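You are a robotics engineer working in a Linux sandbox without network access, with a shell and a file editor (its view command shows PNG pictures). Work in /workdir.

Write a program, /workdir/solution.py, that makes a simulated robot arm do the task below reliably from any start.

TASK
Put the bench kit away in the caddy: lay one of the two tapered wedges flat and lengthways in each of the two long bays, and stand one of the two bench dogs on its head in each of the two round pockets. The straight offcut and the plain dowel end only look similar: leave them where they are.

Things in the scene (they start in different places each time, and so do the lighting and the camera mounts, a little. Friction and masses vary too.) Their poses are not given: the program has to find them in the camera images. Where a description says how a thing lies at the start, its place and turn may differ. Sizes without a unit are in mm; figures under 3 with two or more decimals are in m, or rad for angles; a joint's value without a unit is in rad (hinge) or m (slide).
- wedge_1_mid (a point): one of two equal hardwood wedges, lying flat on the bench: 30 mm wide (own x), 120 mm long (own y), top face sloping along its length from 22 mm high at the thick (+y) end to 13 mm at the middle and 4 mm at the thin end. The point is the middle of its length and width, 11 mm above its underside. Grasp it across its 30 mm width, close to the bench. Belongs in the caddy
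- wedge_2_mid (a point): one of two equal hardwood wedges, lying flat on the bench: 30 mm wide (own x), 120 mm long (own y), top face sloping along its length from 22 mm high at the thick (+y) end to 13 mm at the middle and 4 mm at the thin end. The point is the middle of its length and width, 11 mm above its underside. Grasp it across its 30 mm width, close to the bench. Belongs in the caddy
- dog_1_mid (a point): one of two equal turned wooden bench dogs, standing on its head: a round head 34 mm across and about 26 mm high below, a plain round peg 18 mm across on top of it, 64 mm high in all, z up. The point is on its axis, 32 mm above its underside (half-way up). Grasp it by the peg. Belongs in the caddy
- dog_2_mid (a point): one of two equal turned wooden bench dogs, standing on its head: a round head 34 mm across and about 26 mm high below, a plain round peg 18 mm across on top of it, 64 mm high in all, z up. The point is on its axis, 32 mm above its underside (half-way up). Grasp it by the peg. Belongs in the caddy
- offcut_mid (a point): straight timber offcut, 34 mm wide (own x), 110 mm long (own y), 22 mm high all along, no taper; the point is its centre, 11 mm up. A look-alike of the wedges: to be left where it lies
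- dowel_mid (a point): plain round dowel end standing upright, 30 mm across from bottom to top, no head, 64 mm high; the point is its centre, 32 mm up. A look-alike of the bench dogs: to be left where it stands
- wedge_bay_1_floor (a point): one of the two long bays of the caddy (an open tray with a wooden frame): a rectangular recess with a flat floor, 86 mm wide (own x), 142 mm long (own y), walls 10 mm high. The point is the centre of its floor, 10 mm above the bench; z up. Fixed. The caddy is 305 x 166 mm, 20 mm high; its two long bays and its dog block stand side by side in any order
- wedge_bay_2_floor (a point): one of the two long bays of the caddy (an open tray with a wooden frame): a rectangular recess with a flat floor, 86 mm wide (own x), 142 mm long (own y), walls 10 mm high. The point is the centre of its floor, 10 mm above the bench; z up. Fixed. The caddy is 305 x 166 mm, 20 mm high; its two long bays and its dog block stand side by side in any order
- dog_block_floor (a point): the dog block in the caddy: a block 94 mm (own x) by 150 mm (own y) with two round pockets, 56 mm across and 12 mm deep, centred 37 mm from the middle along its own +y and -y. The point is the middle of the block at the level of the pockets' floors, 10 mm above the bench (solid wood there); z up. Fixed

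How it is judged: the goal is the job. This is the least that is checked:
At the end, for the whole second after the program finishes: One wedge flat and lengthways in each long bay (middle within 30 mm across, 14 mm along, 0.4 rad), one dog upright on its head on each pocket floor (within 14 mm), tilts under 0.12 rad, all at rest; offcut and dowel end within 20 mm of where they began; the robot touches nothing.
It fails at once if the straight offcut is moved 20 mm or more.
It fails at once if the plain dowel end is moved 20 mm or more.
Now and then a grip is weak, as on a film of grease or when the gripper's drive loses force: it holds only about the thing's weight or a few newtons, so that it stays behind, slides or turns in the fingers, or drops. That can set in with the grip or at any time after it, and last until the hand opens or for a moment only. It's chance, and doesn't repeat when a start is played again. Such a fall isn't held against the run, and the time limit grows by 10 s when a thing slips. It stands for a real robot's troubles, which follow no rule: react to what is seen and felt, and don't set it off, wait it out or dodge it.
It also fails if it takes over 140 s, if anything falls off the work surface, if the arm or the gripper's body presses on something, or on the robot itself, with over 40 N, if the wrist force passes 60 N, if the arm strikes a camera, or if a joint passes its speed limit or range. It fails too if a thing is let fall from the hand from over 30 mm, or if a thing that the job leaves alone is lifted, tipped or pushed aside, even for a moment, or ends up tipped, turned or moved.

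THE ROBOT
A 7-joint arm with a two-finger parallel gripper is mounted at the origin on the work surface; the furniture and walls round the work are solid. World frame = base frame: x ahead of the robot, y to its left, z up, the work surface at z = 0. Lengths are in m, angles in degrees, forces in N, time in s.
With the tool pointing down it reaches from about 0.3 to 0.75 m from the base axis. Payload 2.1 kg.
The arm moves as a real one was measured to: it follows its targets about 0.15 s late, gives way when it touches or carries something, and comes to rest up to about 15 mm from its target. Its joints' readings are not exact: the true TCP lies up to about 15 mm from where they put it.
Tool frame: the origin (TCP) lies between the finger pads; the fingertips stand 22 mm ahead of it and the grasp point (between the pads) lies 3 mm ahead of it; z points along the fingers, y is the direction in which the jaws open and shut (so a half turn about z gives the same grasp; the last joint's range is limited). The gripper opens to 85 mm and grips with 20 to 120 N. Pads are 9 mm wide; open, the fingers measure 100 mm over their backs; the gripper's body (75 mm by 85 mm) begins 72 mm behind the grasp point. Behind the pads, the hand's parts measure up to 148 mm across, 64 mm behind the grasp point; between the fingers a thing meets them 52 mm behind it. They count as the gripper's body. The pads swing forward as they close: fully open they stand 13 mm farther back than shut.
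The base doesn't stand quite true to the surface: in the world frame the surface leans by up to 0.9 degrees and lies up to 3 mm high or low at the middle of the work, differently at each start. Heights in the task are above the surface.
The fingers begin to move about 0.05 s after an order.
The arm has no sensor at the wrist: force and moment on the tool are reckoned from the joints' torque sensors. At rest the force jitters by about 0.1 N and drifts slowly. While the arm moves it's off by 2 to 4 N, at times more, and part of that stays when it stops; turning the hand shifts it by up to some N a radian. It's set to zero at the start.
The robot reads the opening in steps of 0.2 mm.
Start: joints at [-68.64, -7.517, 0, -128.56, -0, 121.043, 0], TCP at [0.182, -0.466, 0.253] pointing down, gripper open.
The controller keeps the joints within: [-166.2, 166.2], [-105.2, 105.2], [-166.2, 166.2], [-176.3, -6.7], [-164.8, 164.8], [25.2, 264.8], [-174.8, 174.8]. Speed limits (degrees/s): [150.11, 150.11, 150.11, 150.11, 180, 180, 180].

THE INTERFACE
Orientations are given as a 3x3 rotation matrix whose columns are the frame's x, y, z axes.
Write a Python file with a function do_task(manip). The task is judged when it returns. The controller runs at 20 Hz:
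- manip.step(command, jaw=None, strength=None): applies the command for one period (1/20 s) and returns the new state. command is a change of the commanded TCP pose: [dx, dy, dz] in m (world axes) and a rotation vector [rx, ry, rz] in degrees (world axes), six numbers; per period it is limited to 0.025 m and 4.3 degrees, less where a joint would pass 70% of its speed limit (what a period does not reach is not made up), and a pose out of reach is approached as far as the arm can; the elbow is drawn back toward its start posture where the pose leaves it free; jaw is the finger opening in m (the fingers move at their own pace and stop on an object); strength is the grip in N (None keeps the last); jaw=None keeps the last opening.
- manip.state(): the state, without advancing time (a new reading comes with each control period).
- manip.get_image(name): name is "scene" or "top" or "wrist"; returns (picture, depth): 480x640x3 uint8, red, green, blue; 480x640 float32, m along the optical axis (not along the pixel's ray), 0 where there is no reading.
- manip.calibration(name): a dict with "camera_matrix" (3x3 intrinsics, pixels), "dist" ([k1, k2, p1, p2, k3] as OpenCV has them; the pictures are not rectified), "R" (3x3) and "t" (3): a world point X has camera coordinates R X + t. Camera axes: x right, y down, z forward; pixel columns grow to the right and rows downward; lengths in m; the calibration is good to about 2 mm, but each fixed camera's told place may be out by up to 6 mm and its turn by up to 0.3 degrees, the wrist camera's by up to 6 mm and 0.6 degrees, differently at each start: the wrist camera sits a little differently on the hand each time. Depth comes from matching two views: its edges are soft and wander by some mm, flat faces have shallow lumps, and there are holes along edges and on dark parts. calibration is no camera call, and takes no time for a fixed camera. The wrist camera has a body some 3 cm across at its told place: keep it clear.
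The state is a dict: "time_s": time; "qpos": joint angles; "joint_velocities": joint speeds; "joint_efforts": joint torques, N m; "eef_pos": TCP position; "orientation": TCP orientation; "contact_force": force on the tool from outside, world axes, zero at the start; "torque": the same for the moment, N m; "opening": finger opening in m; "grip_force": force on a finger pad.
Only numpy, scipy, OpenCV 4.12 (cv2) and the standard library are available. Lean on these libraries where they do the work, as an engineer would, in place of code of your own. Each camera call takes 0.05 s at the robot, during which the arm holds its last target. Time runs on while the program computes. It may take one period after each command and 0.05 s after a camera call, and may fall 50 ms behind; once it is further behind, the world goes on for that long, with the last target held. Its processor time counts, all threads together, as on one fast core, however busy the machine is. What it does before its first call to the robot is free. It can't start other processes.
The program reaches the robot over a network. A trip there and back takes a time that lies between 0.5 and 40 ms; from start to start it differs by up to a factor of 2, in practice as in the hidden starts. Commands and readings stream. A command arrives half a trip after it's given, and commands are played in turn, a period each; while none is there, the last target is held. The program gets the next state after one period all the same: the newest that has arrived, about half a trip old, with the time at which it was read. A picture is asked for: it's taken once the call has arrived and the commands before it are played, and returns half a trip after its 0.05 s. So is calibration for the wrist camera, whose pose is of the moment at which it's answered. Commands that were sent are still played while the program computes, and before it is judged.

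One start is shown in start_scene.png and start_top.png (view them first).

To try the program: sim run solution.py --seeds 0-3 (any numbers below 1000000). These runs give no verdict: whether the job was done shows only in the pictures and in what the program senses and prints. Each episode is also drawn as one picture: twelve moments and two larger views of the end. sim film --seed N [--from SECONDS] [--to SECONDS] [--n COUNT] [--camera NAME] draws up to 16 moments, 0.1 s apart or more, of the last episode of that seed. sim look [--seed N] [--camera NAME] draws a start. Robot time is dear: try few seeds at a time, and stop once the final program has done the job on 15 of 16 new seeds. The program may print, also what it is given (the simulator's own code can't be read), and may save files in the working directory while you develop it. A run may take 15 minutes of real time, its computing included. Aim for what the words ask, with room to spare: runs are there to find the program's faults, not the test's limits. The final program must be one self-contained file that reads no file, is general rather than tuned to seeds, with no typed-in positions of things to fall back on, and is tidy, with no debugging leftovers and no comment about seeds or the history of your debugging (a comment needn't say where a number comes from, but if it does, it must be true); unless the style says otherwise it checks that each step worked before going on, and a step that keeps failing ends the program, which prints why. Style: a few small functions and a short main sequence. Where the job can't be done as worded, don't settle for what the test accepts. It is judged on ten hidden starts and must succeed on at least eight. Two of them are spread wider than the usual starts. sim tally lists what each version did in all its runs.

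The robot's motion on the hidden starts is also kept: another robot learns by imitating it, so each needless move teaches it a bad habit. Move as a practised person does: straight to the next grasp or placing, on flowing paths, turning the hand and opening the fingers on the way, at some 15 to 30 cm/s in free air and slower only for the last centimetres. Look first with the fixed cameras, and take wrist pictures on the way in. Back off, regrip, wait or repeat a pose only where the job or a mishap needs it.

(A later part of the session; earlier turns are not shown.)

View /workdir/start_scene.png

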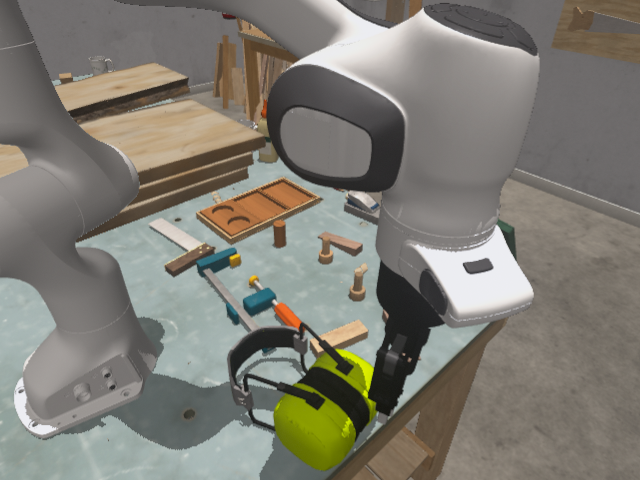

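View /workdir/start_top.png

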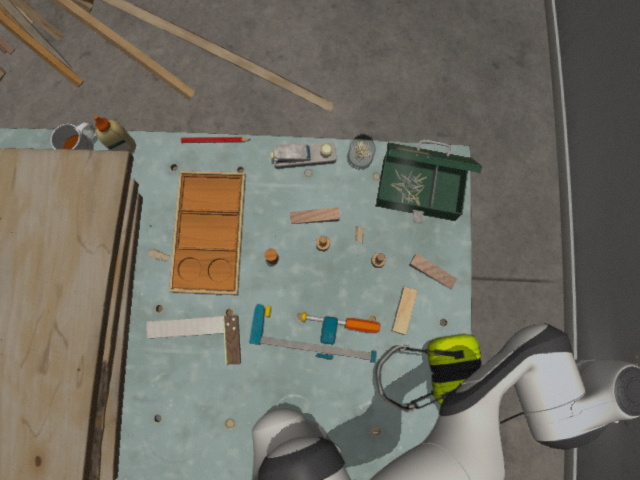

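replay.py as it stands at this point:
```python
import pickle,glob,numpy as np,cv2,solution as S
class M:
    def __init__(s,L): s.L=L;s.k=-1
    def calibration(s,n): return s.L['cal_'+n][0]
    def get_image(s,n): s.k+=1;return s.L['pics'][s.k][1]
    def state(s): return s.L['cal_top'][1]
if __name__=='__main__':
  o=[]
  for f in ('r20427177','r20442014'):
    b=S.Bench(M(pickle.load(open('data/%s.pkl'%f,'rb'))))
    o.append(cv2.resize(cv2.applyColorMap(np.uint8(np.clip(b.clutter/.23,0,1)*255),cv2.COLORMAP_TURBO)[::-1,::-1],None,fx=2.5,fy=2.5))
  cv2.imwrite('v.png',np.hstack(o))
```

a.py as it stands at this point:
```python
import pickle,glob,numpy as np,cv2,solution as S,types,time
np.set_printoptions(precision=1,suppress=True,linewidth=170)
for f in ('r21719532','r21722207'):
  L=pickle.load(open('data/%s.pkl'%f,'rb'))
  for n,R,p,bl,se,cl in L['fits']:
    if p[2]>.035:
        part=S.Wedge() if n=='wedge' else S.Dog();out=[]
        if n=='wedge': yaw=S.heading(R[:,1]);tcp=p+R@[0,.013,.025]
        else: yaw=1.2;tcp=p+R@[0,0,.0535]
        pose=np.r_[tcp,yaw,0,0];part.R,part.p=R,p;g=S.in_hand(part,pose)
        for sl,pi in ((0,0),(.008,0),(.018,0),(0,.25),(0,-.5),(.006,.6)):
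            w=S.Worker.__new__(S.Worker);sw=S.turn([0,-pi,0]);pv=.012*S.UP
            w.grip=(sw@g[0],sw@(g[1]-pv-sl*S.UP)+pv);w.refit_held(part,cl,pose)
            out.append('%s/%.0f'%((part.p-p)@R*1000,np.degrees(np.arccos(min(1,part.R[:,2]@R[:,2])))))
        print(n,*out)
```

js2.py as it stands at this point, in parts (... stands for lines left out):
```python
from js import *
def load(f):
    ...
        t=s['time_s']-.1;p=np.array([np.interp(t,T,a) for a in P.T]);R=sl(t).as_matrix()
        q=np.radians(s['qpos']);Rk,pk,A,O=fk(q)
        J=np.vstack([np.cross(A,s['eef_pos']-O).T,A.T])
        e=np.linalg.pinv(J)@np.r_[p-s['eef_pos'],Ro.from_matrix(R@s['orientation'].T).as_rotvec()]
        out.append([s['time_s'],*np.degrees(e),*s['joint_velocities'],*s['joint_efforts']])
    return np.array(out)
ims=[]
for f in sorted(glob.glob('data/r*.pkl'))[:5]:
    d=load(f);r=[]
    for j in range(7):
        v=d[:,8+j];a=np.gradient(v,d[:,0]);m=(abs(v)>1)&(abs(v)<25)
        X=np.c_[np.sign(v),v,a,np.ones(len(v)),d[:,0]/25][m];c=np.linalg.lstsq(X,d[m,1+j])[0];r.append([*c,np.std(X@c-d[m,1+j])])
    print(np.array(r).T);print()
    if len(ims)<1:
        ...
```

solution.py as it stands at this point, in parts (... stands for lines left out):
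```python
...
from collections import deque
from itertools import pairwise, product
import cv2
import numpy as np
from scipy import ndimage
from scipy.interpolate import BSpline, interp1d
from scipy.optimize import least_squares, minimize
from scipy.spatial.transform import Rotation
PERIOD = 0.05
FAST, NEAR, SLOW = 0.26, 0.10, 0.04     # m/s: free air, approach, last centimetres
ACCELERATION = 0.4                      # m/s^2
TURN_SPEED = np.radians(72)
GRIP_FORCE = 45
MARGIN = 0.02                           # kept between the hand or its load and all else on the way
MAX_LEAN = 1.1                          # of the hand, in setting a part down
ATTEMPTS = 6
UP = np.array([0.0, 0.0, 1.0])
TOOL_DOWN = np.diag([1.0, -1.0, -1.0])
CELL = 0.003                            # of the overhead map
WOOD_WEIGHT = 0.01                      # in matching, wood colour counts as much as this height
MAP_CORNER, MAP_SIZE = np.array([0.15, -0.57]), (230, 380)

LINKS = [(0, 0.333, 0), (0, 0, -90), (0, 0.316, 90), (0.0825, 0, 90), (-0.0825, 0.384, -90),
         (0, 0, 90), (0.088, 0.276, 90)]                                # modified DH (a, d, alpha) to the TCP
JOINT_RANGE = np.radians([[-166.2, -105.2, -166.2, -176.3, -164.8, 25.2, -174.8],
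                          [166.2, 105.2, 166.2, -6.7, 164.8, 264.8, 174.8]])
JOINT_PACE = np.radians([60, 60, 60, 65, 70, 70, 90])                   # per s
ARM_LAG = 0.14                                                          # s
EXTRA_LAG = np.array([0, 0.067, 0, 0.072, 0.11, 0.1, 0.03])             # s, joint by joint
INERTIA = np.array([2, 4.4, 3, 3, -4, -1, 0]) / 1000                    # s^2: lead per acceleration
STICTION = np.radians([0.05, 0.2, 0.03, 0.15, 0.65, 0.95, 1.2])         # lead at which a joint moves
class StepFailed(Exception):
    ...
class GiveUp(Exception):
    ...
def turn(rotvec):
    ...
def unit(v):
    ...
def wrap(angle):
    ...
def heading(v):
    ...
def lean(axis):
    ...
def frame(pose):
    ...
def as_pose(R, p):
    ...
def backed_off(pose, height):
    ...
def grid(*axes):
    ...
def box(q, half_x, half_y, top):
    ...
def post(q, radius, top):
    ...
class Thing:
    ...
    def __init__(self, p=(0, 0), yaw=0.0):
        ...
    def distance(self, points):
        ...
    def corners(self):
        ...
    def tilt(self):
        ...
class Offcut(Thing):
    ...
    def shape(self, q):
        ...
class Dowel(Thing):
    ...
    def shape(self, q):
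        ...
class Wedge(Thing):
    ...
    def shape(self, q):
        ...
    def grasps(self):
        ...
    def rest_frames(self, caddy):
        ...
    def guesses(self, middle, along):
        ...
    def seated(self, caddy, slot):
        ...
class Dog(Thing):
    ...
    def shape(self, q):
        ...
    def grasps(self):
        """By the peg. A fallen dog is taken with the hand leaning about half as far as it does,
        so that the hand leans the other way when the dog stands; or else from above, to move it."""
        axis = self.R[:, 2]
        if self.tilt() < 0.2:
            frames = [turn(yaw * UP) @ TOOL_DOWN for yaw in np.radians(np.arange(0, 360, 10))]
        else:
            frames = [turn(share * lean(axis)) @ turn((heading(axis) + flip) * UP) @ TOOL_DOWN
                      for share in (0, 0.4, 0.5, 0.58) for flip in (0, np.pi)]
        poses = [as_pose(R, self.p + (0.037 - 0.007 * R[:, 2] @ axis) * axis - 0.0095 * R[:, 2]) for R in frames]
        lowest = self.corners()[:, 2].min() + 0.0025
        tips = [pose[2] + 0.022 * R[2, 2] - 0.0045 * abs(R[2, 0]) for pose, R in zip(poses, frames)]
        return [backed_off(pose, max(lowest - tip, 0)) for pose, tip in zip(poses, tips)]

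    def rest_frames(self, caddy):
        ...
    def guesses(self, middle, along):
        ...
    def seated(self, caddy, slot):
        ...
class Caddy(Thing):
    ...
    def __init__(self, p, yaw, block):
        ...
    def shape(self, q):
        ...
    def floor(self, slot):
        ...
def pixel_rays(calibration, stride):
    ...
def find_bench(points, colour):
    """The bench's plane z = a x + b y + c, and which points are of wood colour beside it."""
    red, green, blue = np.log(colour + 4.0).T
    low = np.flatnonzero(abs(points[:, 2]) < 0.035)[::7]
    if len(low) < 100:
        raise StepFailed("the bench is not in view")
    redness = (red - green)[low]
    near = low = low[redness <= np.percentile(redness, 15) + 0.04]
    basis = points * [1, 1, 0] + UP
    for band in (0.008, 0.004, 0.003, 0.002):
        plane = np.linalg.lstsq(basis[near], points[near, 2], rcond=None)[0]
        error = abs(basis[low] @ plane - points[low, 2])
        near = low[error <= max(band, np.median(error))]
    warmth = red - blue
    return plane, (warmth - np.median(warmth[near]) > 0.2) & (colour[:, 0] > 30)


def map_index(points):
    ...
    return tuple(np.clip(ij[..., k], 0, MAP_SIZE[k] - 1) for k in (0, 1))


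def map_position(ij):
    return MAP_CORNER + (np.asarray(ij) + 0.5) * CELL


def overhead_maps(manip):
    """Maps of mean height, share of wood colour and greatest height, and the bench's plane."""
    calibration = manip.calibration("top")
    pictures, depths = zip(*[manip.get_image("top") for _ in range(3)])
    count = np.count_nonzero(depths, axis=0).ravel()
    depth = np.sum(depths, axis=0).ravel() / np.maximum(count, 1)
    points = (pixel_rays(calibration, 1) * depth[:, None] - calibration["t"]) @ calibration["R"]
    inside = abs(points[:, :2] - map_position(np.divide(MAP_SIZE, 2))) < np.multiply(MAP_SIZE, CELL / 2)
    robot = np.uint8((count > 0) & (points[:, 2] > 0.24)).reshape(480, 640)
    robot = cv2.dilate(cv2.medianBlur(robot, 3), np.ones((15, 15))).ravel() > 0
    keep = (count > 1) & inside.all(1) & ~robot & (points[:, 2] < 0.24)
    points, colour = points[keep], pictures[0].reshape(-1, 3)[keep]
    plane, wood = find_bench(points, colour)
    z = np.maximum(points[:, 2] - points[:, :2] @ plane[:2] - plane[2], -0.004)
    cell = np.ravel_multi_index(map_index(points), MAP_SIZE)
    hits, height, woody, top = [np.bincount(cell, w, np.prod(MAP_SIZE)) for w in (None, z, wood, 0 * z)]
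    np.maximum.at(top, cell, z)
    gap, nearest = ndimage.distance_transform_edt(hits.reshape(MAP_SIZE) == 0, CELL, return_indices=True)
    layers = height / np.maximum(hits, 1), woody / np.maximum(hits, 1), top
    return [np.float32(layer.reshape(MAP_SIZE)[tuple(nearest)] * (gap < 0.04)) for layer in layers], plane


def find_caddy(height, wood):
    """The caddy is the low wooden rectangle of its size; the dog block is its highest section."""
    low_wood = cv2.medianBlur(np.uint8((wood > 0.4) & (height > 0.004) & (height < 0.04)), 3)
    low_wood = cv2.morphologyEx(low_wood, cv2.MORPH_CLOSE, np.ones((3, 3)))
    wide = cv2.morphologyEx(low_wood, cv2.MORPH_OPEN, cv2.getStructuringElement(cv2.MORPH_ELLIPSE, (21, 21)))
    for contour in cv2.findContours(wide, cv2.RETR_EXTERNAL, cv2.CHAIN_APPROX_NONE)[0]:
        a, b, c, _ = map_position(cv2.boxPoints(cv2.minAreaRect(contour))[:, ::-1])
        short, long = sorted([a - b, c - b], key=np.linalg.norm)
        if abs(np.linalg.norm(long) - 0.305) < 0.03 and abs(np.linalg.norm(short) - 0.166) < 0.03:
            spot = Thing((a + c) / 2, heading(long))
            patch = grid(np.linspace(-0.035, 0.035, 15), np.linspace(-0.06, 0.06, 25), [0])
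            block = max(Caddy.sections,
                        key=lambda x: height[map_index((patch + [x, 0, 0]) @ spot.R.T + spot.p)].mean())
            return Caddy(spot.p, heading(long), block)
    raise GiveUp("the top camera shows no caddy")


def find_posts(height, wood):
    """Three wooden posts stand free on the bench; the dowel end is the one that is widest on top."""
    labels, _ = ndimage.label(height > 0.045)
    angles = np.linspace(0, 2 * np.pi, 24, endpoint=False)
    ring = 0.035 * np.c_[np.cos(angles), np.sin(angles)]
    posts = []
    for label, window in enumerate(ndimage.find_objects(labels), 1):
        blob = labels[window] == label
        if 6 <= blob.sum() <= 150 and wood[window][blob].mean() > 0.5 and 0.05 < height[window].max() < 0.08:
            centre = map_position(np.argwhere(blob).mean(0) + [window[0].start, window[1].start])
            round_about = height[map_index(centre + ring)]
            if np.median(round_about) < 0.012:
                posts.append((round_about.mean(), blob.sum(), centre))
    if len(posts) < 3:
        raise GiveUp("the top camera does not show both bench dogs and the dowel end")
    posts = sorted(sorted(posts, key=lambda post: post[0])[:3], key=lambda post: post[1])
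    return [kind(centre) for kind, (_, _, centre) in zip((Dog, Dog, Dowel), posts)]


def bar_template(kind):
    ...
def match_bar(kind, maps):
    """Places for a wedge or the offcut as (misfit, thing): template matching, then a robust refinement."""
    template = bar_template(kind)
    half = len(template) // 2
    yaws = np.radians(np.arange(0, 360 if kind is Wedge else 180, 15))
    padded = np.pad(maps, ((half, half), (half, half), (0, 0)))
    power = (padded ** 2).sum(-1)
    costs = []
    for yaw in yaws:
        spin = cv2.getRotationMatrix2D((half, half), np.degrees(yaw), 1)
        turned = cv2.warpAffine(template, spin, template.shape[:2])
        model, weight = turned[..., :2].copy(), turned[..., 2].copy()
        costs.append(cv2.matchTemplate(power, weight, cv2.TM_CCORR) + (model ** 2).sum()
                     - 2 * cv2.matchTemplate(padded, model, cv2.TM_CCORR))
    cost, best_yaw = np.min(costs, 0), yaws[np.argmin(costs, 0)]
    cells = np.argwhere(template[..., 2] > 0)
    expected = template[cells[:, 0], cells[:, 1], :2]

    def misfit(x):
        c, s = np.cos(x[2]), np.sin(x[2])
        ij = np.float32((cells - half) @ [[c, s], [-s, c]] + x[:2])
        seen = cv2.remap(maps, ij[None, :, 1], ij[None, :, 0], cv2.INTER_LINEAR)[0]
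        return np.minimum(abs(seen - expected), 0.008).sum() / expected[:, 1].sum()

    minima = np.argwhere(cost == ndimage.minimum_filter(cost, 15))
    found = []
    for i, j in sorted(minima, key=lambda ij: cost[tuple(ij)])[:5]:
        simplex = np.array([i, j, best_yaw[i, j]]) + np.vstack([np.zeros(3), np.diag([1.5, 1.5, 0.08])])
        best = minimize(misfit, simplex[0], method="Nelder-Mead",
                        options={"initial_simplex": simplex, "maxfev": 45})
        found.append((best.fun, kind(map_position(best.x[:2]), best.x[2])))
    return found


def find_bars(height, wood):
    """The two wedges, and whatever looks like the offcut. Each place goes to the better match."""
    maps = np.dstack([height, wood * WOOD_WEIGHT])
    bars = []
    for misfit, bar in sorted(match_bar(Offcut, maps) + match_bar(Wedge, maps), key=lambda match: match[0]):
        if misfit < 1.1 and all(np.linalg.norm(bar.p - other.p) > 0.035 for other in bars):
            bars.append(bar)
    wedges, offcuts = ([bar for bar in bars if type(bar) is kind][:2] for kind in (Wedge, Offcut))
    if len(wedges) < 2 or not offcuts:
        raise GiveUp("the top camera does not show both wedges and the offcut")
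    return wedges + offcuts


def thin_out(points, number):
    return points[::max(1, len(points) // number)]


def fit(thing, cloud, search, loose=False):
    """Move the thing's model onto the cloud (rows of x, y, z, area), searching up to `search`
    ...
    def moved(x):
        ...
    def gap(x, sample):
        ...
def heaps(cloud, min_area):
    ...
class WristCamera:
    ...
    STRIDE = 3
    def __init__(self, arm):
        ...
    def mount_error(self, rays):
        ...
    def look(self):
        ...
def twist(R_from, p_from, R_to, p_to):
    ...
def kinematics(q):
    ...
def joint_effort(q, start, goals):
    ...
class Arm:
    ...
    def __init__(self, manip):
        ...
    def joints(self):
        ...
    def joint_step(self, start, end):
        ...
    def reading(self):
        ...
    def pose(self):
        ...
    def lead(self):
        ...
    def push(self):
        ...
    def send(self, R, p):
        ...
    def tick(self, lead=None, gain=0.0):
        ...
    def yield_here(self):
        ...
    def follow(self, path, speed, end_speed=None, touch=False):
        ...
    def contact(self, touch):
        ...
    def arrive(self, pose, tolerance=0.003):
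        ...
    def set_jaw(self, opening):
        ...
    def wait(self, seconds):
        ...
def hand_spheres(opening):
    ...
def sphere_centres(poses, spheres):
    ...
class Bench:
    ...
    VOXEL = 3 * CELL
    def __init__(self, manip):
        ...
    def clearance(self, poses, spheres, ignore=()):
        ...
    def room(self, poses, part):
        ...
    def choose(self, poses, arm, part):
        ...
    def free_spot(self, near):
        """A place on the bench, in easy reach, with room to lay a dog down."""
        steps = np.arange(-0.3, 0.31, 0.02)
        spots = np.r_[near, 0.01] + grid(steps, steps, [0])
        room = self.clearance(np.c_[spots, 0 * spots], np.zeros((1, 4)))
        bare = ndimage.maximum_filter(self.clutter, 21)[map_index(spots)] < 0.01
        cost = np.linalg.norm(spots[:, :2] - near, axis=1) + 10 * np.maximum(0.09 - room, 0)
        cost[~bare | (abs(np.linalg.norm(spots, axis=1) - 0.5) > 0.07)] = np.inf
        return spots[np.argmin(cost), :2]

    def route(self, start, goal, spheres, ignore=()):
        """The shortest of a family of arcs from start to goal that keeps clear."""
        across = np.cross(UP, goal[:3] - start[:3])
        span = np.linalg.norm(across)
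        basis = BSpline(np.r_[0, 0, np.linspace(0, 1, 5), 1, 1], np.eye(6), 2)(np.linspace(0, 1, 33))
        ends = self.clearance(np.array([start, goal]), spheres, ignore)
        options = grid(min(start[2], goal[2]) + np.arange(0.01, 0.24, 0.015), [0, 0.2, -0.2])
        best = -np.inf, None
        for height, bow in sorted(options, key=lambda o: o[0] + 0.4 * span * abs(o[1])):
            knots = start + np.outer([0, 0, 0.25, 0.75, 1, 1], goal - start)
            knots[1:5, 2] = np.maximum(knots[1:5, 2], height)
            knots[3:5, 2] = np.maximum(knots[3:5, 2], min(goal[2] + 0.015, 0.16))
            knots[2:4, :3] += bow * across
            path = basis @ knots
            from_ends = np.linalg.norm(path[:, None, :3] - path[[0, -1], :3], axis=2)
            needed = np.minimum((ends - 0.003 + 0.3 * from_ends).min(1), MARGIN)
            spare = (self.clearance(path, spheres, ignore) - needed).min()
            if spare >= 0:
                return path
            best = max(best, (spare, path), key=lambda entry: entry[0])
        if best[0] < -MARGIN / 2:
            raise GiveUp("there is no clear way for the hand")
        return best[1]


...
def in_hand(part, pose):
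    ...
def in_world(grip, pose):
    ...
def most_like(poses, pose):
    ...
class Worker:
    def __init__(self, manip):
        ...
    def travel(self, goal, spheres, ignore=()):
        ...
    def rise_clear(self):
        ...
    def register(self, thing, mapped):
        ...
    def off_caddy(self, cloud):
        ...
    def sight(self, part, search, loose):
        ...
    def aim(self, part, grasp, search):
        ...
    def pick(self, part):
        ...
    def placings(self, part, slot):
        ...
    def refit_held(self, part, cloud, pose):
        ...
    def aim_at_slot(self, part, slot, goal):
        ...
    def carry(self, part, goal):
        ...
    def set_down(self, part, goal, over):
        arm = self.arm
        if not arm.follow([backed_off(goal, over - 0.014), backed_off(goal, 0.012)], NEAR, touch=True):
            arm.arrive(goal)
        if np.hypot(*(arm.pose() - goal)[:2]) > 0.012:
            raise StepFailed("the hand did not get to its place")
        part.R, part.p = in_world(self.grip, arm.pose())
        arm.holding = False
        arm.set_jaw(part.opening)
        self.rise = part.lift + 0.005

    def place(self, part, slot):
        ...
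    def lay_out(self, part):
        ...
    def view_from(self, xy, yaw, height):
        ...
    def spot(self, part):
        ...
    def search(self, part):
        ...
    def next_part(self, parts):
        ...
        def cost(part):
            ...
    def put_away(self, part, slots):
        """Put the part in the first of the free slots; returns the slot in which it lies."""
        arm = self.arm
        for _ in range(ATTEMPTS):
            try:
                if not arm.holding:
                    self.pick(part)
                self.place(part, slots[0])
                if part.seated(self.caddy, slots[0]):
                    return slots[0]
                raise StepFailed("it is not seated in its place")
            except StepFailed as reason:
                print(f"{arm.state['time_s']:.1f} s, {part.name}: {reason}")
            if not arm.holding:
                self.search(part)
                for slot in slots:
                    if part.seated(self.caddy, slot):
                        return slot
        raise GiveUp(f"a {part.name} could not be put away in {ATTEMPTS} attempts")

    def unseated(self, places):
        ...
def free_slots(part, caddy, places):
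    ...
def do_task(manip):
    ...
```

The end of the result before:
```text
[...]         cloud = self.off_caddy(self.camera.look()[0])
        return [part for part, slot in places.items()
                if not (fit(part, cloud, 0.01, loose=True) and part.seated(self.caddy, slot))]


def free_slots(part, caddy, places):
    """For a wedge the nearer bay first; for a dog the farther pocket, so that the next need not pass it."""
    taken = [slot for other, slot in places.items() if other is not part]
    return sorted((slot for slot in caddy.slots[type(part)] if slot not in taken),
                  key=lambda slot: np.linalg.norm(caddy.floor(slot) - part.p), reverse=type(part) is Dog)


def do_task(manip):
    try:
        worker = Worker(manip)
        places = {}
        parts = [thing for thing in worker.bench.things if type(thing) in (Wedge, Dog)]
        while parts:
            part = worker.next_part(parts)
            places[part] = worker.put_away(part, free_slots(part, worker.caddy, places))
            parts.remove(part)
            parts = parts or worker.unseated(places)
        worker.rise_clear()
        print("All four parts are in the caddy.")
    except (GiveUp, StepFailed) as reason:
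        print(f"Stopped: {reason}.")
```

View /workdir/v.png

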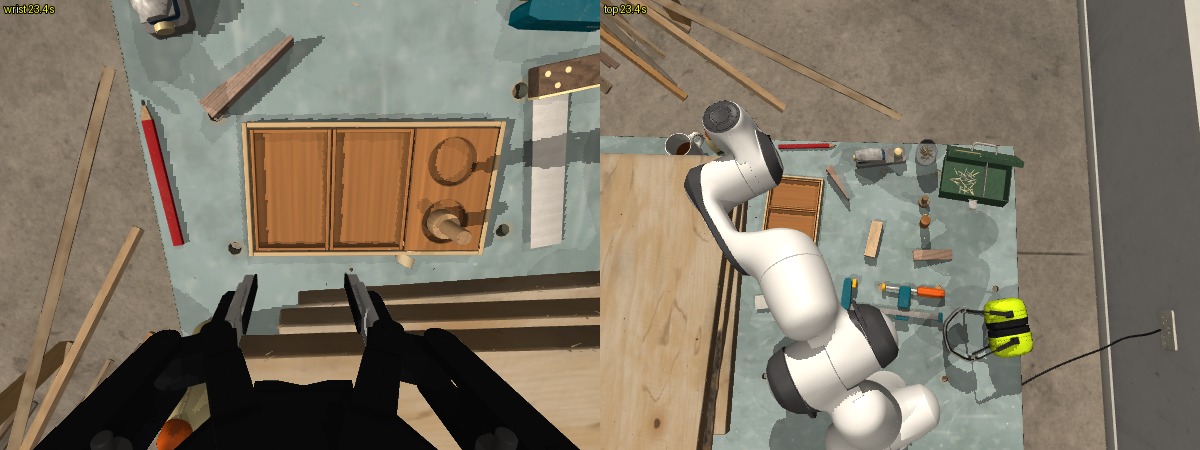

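```bash
cd /workdir; cat > ed.py <<'E'
s=open('solution.py').read()
def rep(a,b):
    global s
    assert s.count(a)==1,a
    s=s.replace(a,b)
def between(a,b,new):
    global s
    i=s.index(a);j=s.index(b,i);s=s[:i]+new+s[j:]
between("    low = np.flatnonzero(abs(points[:, 2]) < 0.035)","    basis = points",'''    redness = red - green
    low = np.flatnonzero((abs(points[:, 2]) < 0.035) & (abs(redness + 0.06) < 0.1))[::5]
    if len(low) < 60:
        raise StepFailed("the bench is not in view")
    near = low = low[abs(redness[low] - np.median(redness[low])) < 0.04]
''')
rep('''"""The bench's plane z = a x + b y + c, and which points are of wood colour beside it."""''','''"""The plane z = a x + b y + c of the greenish bench, and which points are of wood colour."""''')
between("def find_caddy","def find_posts",'''def find_caddy(height, wood):
    """The caddy is a rectangle of its size on the largest patch of low wood; the dog block is its
    highest section."""
    low_wood = np.uint8((wood > 0.4) & (height > 0.004) & (height < 0.04))
    solid = cv2.morphologyEx(low_wood, cv2.MORPH_CLOSE, np.ones((3, 3)))
    wide = cv2.morphologyEx(solid, cv2.MORPH_OPEN, cv2.getStructuringElement(cv2.MORPH_ELLIPSE, (21, 21)))
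    contours = cv2.findContours(wide, cv2.RETR_EXTERNAL, cv2.CHAIN_APPROX_NONE)[0]
    if not contours:
        raise GiveUp("the top camera shows no caddy")
    a, b, c, _ = cv2.boxPoints(cv2.minAreaRect(max(contours, key=cv2.contourArea)))[:, ::-1]
    cover = ndimage.gaussian_filter(np.float32(low_wood), 1.5)
    cells = grid(np.linspace(-0.15, 0.15, 51), np.linspace(-0.081, 0.081, 29)) / CELL
    guess = [*(a + c) / 2, heading(max(a - b, c - b, key=np.linalg.norm))]
    best = refine(lambda x: -read_map(cover, cells, x).mean(), guess, 150)
    if best.fun > -0.85:
        raise GiveUp("the top camera shows no caddy")
    section = grid(np.linspace(-0.035, 0.035, 15), np.linspace(-0.06, 0.06, 25))
    block = max(Caddy.sections, key=lambda x: read_map(height, (section + [x, 0]) / CELL, best.x).mean())
    return Caddy(map_position(best.x[:2]), best.x[2], block)


''')
rep("def overhead_maps",'''def read_map(layer, cells, placement):
    """The map's values under the cells when these are moved by (row, column, yaw)."""
    c, s = np.cos(placement[2]), np.sin(placement[2])
    ij = np.float32(cells @ [[c, s], [-s, c]] + placement[:2])
    return cv2.remap(layer, ij[None, :, 1], ij[None, :, 0], cv2.INTER_LINEAR)[0]


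def refine(cost, placement, trials):
    simplex = np.array(placement) + np.vstack([np.zeros(3), np.diag([1.5, 1.5, 0.08])])
    return minimize(cost, placement, method="Nelder-Mead", options={"initial_simplex": simplex, "maxfev": trials})


def overhead_maps''')
between("        c, s = np.cos(x[2])","    minima =",'''        return np.minimum(abs(read_map(maps, cells - half, x) - expected), 0.008).sum() / expected[:, 1].sum()

''')
between("        simplex = np.array([i, j","        found.append","        best = refine(misfit, [i, j, best_yaw[i, j]], 45)\n")
rep("if np.hypot(*(arm.pose() - goal)[:2]) > 0.012:","if np.hypot(*(arm.pose() - goal)[:2]) > 0.012 or arm.pose()[2] > goal[2] + 0.007:")
between("        for _ in range(ATTEMPTS):","        raise GiveUp(f\"a {part.name} could not",'''        for attempt in range(ATTEMPTS):
            try:
                if attempt and not arm.holding:
                    self.search(part)
                    for slot in slots:
                        if part.seated(self.caddy, slot):
                            return slot
                if not arm.holding:
                    self.pick(part)
                self.place(part, slots[0])
                if part.seated(self.caddy, slots[0]):
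                    return slots[0]
                raise StepFailed("it is not seated in its place")
            except StepFailed as reason:
                print(f"{arm.state['time_s']:.1f} s, {part.name}: {reason}")
''')
rep("ATTEMPTS = 6","ATTEMPTS = 7")
rep('''        poses = [as_pose(R, self.p + (0.037 - 0.007 * R[:, 2] @ axis) * axis - 0.0095 * R[:, 2]) for R in frames]
''','''        poses = [as_pose(R, self.p + (0.037 - 0.007 * R[:, 2] @ axis) * axis - 0.0095 * R[:, 2])
                 for R in frames]
''')
rep('''"""The shortest of a family of arcs from start to goal that keeps clear."""''','''"""The lowest and straightest of a family of arcs from start to goal that keeps clear."""''')
rep("with room to lay a dog down","with room to lay a part down")
open('solution.py','w').write(s)
E
python3 ed.py; cat > a.py <<'E'
from replay import *
import copy
np.set_printoptions(precision=2,suppress=True,linewidth=170)
red=[];n=0;err=[]
for f in sorted(glob.glob('data/r*.pkl')):
    L=pickle.load(open(f,'rb'));(h,w,t),pl=S.overhead_maps(M(L));c=S.find_caddy(h,w);n+=1
    r=[]
    for k,box in((0,np.s_[340:400,150:220]),(3,np.s_[10:40,20:120])):
        im=L['pics'][k][1][0][box].reshape(-1,3)+4.;r.append(np.median(np.log(im[:,0]/im[:,1])))
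    red.append(r)
    cells=np.dstack([S.map_position(np.moveaxis(np.indices(S.MAP_SIZE),0,-1)),np.full(S.MAP_SIZE,.002)])
    o=S.Offcut();o.R=c.R@S.turn([0,0,1.57]);o.p=c.p+c.R@[.05,-.103*np.sign(c.R[1,1]),0];m=o.distance(cells)<0
    h2=h.copy();w2=w.copy();h2[m]=.022;w2[m]=1;c2=S.find_caddy(h2,w2)
    err.append([np.linalg.norm(c2.p-c.p)*1000,np.degrees(abs(S.wrap(2*(S.heading(c2.R[:,0])-S.heading(c.R[:,0])))/2)),np.linalg.norm(c2.floor(c2.slots[S.Dog][0])+c2.floor(c2.slots[S.Dog][1])-c.floor(c.slots[S.Dog][0])-c.floor(c.slots[S.Dog][1]))*500])
print(n,np.min(red,0),np.max(red,0),np.max(err,0))
E
python3 a.py; OMP_NUM_THREADS=1 python3 off.py | head -12
```

View /workdir/v.png

```text
32 [-0.11 -0.09] [-0.05 -0.03] [1.49 0.59 2.44]
   offcut [0.47 0.79 0.93 1.21 1.07]   wedge [0.54 0.63 1.06 1.18 1.08] t 0.98
   offcut [0.5  0.75 0.9  0.96 1.01]   wedge [0.52 0.7  1.24 1.25 1.2 ] t 0.97
   offcut [0.45 0.87 0.96 1.22 1.02]   wedge [0.45 0.7  1.01 1.12 1.1 ] t 0.98
   offcut [0.65 0.78 1.   1.22 1.11]   wedge [0.52 0.57 1.1  1.14 1.16] t 0.98
   offcut [0.53 0.73 0.88 0.92 1.07]   wedge [0.57 0.85 1.11 1.2  1.23] t 0.98
   offcut [0.63 0.83 0.98 0.91 0.96]   wedge [0.6  0.67 1.2  1.25 1.26] t 0.98
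   offcut [0.58 0.78 0.98 0.97 1.05]   wedge [0.57 0.88 0.96 1.17 1.16] t 0.98
   offcut [0.49 0.77 0.92 0.9  1.26]   wedge [0.53 0.71 1.21 1.16 1.18] t 0.98
   offcut [0.51 0.73 0.93 0.95 1.12]   wedge [0.59 0.56 1.12 1.09 1.21] t 0.98
   offcut [0.6  0.76 0.87 1.28 1.3 ]   wedge [0.62 0.7  1.18 1.19 1.18] t 0.65
   offcut [0.61 0.71 1.08 1.29 0.94]   wedge [0.58 0.74 1.2  1.01 1.22] t 0.98
   offcut [0.54 0.77 0.94 1.06 1.13]   wedge [0.68 0.65 0.98 1.1  1.14] t 0.99
```

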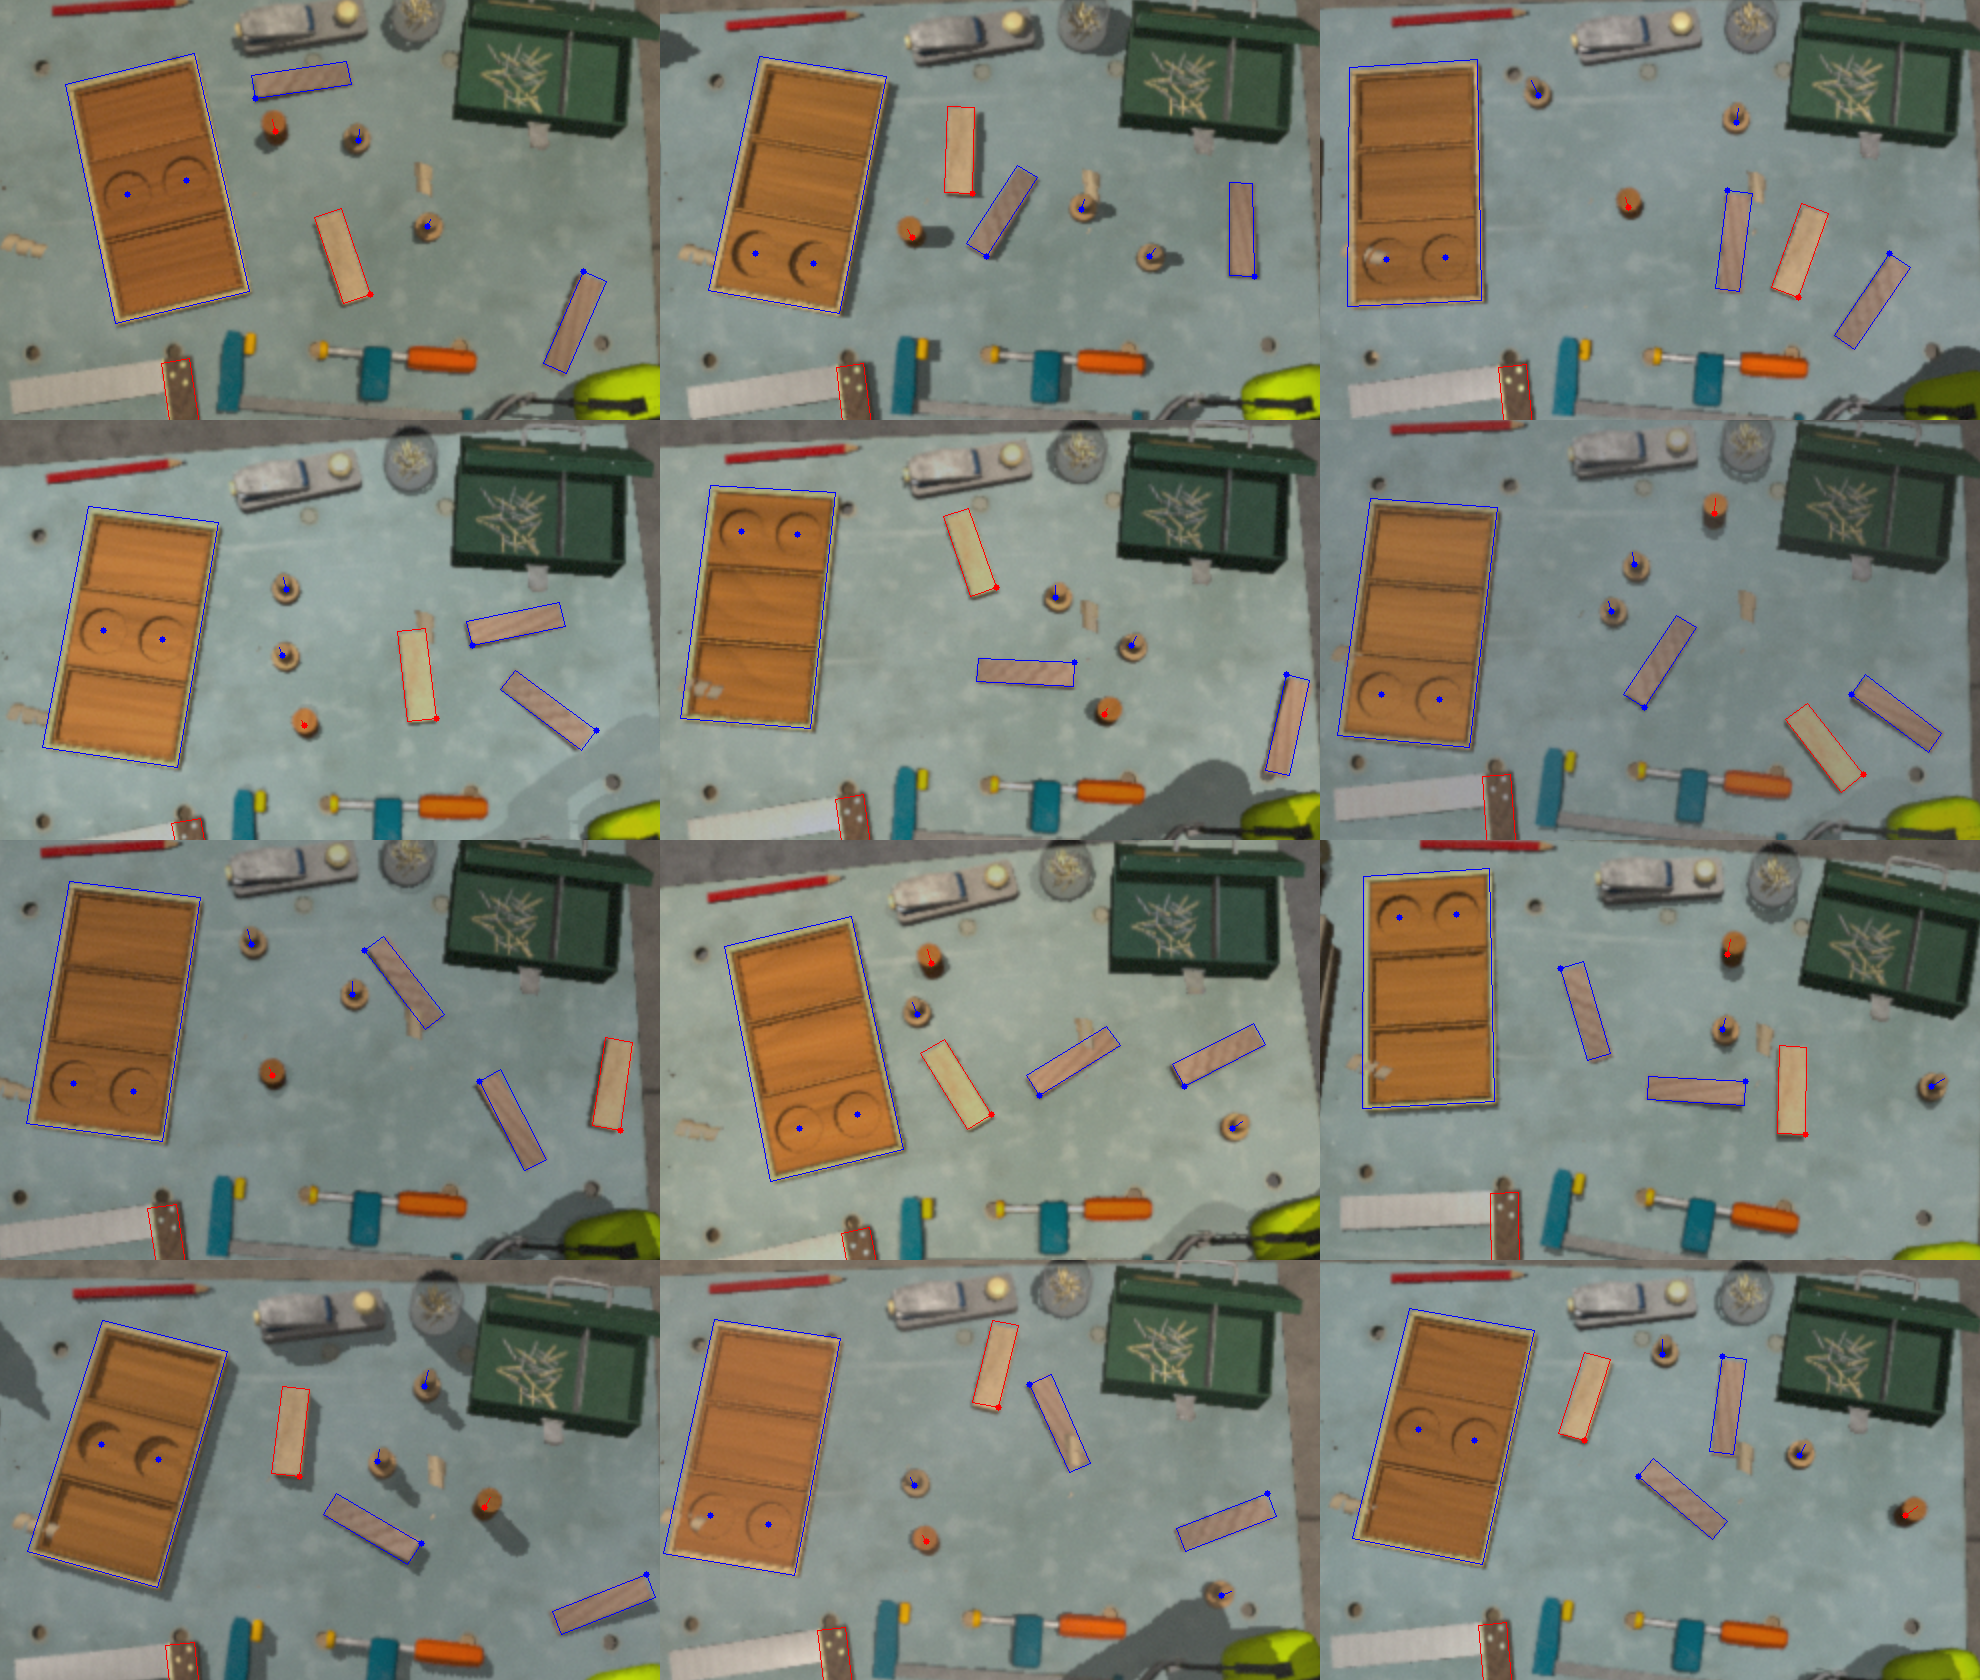

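```bash
cd /workdir; cat > ed.py <<'E'
s=open('solution.py').read()
i=s.index('    bars = []\n');j=s.index('def thin_out')
s=s[:i]+'''    bars = {Wedge: [], Offcut: []}
    for misfit, bar in sorted(match_bar(Offcut, maps) + match_bar(Wedge, maps), key=lambda match: match[0]):
        apart = all(np.linalg.norm(bar.p - other.p) > 0.035 for other in bars[Wedge] + bars[Offcut])
        if misfit < 1.1 and apart and len(bars[type(bar)]) < 2:
            bars[type(bar)].append(bar)
    if len(bars[Wedge]) < 2 or not bars[Offcut]:
        raise GiveUp("the top camera does not show both wedges and the offcut")
    return bars[Wedge] + bars[Offcut]


'''+s[j:]
s=s.replace("and whatever looks like the offcut. Each","and up to two things like the offcut. Each")
open('solution.py','w').write(s)
E
python3 ed.py; python3 -m pyflakes solution.py 2>/dev/null; sim run solution.py --seeds 100-107
```

```text
seed 100: ran (30.8 s, 0.42 s of it while the program computed)
  peaks (forces smoothed over 0.04 s; joint_speed as a share of its limit): {'wrist_N': 9.37, 'joint_speed': 0.36}
  printed:
    All four parts are in the caddy.
seed 101: ran (30.48 s, 0.51 s of it while the program computed)
  peaks (forces smoothed over 0.04 s; joint_speed as a share of its limit): {'wrist_N': 9.05, 'joint_speed': 0.3}
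  printed:
    All four parts are in the caddy.
seed 102: ran (29.95 s, 0.29 s of it while the program computed)
  peaks (forces smoothed over 0.04 s; joint_speed as a share of its limit): {'wrist_N': 7.02, 'joint_speed': 0.47}
  printed:
    All four parts are in the caddy.
seed 103: ran (30.17 s, 0.35 s of it while the program computed)
  peaks (forces smoothed over 0.04 s; joint_speed as a share of its limit): {'wrist_N': 6.92, 'joint_speed': 0.31}
  printed:
    All four parts are in the caddy.
seed 104: ran (29.67 s, 0.42 s of it while the program computed)
  peaks (forces smoothed over 0.04 s; joint_speed as a share of its limit): {'wrist_N': 6.69, 'joint_speed': 0.28}
  printed:
    All four parts are in the caddy.
seed 105: ran (33.99 s, 0.51 s of it while the program computed)
  peaks (forces smoothed over 0.04 s; joint_speed as a share of its limit): {'wrist_N': 6.36, 'joint_speed': 0.4}
  printed:
    18.4 s, wedge: it slipped out of the fingers
    All four parts are in the caddy.
seed 106: ran (30.92 s, 0.36 s of it while the program computed)
  peaks (forces smoothed over 0.04 s; joint_speed as a share of its limit): {'wrist_N': 7.18, 'joint_speed': 0.31}
  printed:
    All four parts are in the caddy.
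seed 107: ran (28.51 s, 0.53 s of it while the program computed)
  peaks (forces smoothed over 0.04 s; joint_speed as a share of its limit): {'wrist_N': 6.82, 'joint_speed': 0.28}
  printed:
    All four parts are in the caddy.
seed 100 drawn, picture: /workdir/pics/film_55_100.png
seed 101 drawn, picture: /workdir/pics/film_55_101.png
seed 102 drawn, picture: /workdir/pics/film_55_102.png
seed 103 drawn, picture: /workdir/pics/film_55_103.png
seed 104 drawn, picture: /workdir/pics/film_55_104.png
seed 105 drawn, picture: /workdir/pics/film_55_105.png
seed 106 drawn, picture: /workdir/pics/film_55_106.png
seed 107 drawn, picture: /workdir/pics/film_55_107.png
8 run
```

```bash
cd /workdir; sim run solution.py --seeds 108-115 | grep -v drawn; for s in $(seq 100 115); do sim look --seed $s --camera top >/dev/null; done; cat > sheet.py <<'E'
import cv2,numpy as np,glob
for k in range(2):
    o=[]
    for s in range(100+8*k,108+8*k):
        f=cv2.imread(sorted(glob.glob('pics/film_*_%d.png'%s))[-1])[675:]
        a=cv2.resize(cv2.imread('pics/look_%d.png'%s),(600,450));e=f[:,600:]
        c=lambda x:cv2.resize(x[110:310,200:450],(325,260))
        o.append(np.hstack([cv2.resize(f[:,:600],(347,260)),c(a),c(e)]))
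    cv2.imwrite('m%d.png'%k,np.vstack([np.hstack(o[i:i+2]) for i in range(0,8,2)]))
E
python3 sheet.py
```

View /workdir/m0.png

View /workdir/m1.png

```text
seed 108: ran (30.59 s, 0.37 s of it while the program computed)
  peaks (forces smoothed over 0.04 s; joint_speed as a share of its limit): {'wrist_N': 6.69, 'joint_speed': 0.36}
  printed:
    All four parts are in the caddy.
seed 109: ran (36.18 s, 0.58 s of it while the program computed)
  peaks (forces smoothed over 0.04 s; joint_speed as a share of its limit): {'wrist_N': 8.05, 'joint_speed': 0.38}
  printed:
    26.4 s, wedge: it slipped out of the fingers
    All four parts are in the caddy.
seed 110: ran (29.73 s, 0.68 s of it while the program computed)
  peaks (forces smoothed over 0.04 s; joint_speed as a share of its limit): {'wrist_N': 6.83, 'joint_speed': 0.39}
  printed:
    All four parts are in the caddy.
seed 111: ran (28.96 s, 0.45 s of it while the program computed)
  peaks (forces smoothed over 0.04 s; joint_speed as a share of its limit): {'wrist_N': 5.73, 'joint_speed': 0.4}
  printed:
    All four parts are in the caddy.
seed 112: ran (32.12 s, 0.49 s of it while the program computed)
  peaks (forces smoothed over 0.04 s; joint_speed as a share of its limit): {'wrist_N': 6.1, 'joint_speed': 0.28}
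  printed:
    23.7 s, bench dog: it slipped out of the fingers
    All four parts are in the caddy.
seed 113: ran (29.07 s, 0.44 s of it while the program computed)
  peaks (forces smoothed over 0.04 s; joint_speed as a share of its limit): {'wrist_N': 6.61, 'joint_speed': 0.25}
  printed:
    All four parts are in the caddy.
seed 114: ran (40.37 s, 1.0 s of it while the program computed)
  peaks (forces smoothed over 0.04 s; joint_speed as a share of its limit): {'wrist_N': 8.16, 'joint_speed': 0.27}
  printed:
    4.7 s, wedge: it slipped out of the fingers
    25.4 s, wedge: it is not seated in its place
    All four parts are in the caddy.
seed 115: ran (31.17 s, 0.94 s of it while the program computed)
  peaks (forces smoothed over 0.04 s; joint_speed as a share of its limit): {'wrist_N': 7.07, 'joint_speed': 0.27}
  printed:
    All four parts are in the caddy.
8 run
[ WARN:0@0.069] global loadsave.cpp:275 findDecoder imread_('pics/look_100.png'): can't open/read file: check file path/integrity
Traceback (most recent call last):
  File "/workdir/sheet.py", line 6, in <module>
    a=cv2.resize(cv2.imread('pics/look_%d.png'%s),(600,450));e=f[:,600:]
cv2.error: OpenCV(4.12.0) /io/opencv/modules/imgproc/src/resize.cpp:4208: error: (-215:Assertion failed) !ssize.empty() in function 'resize'
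```

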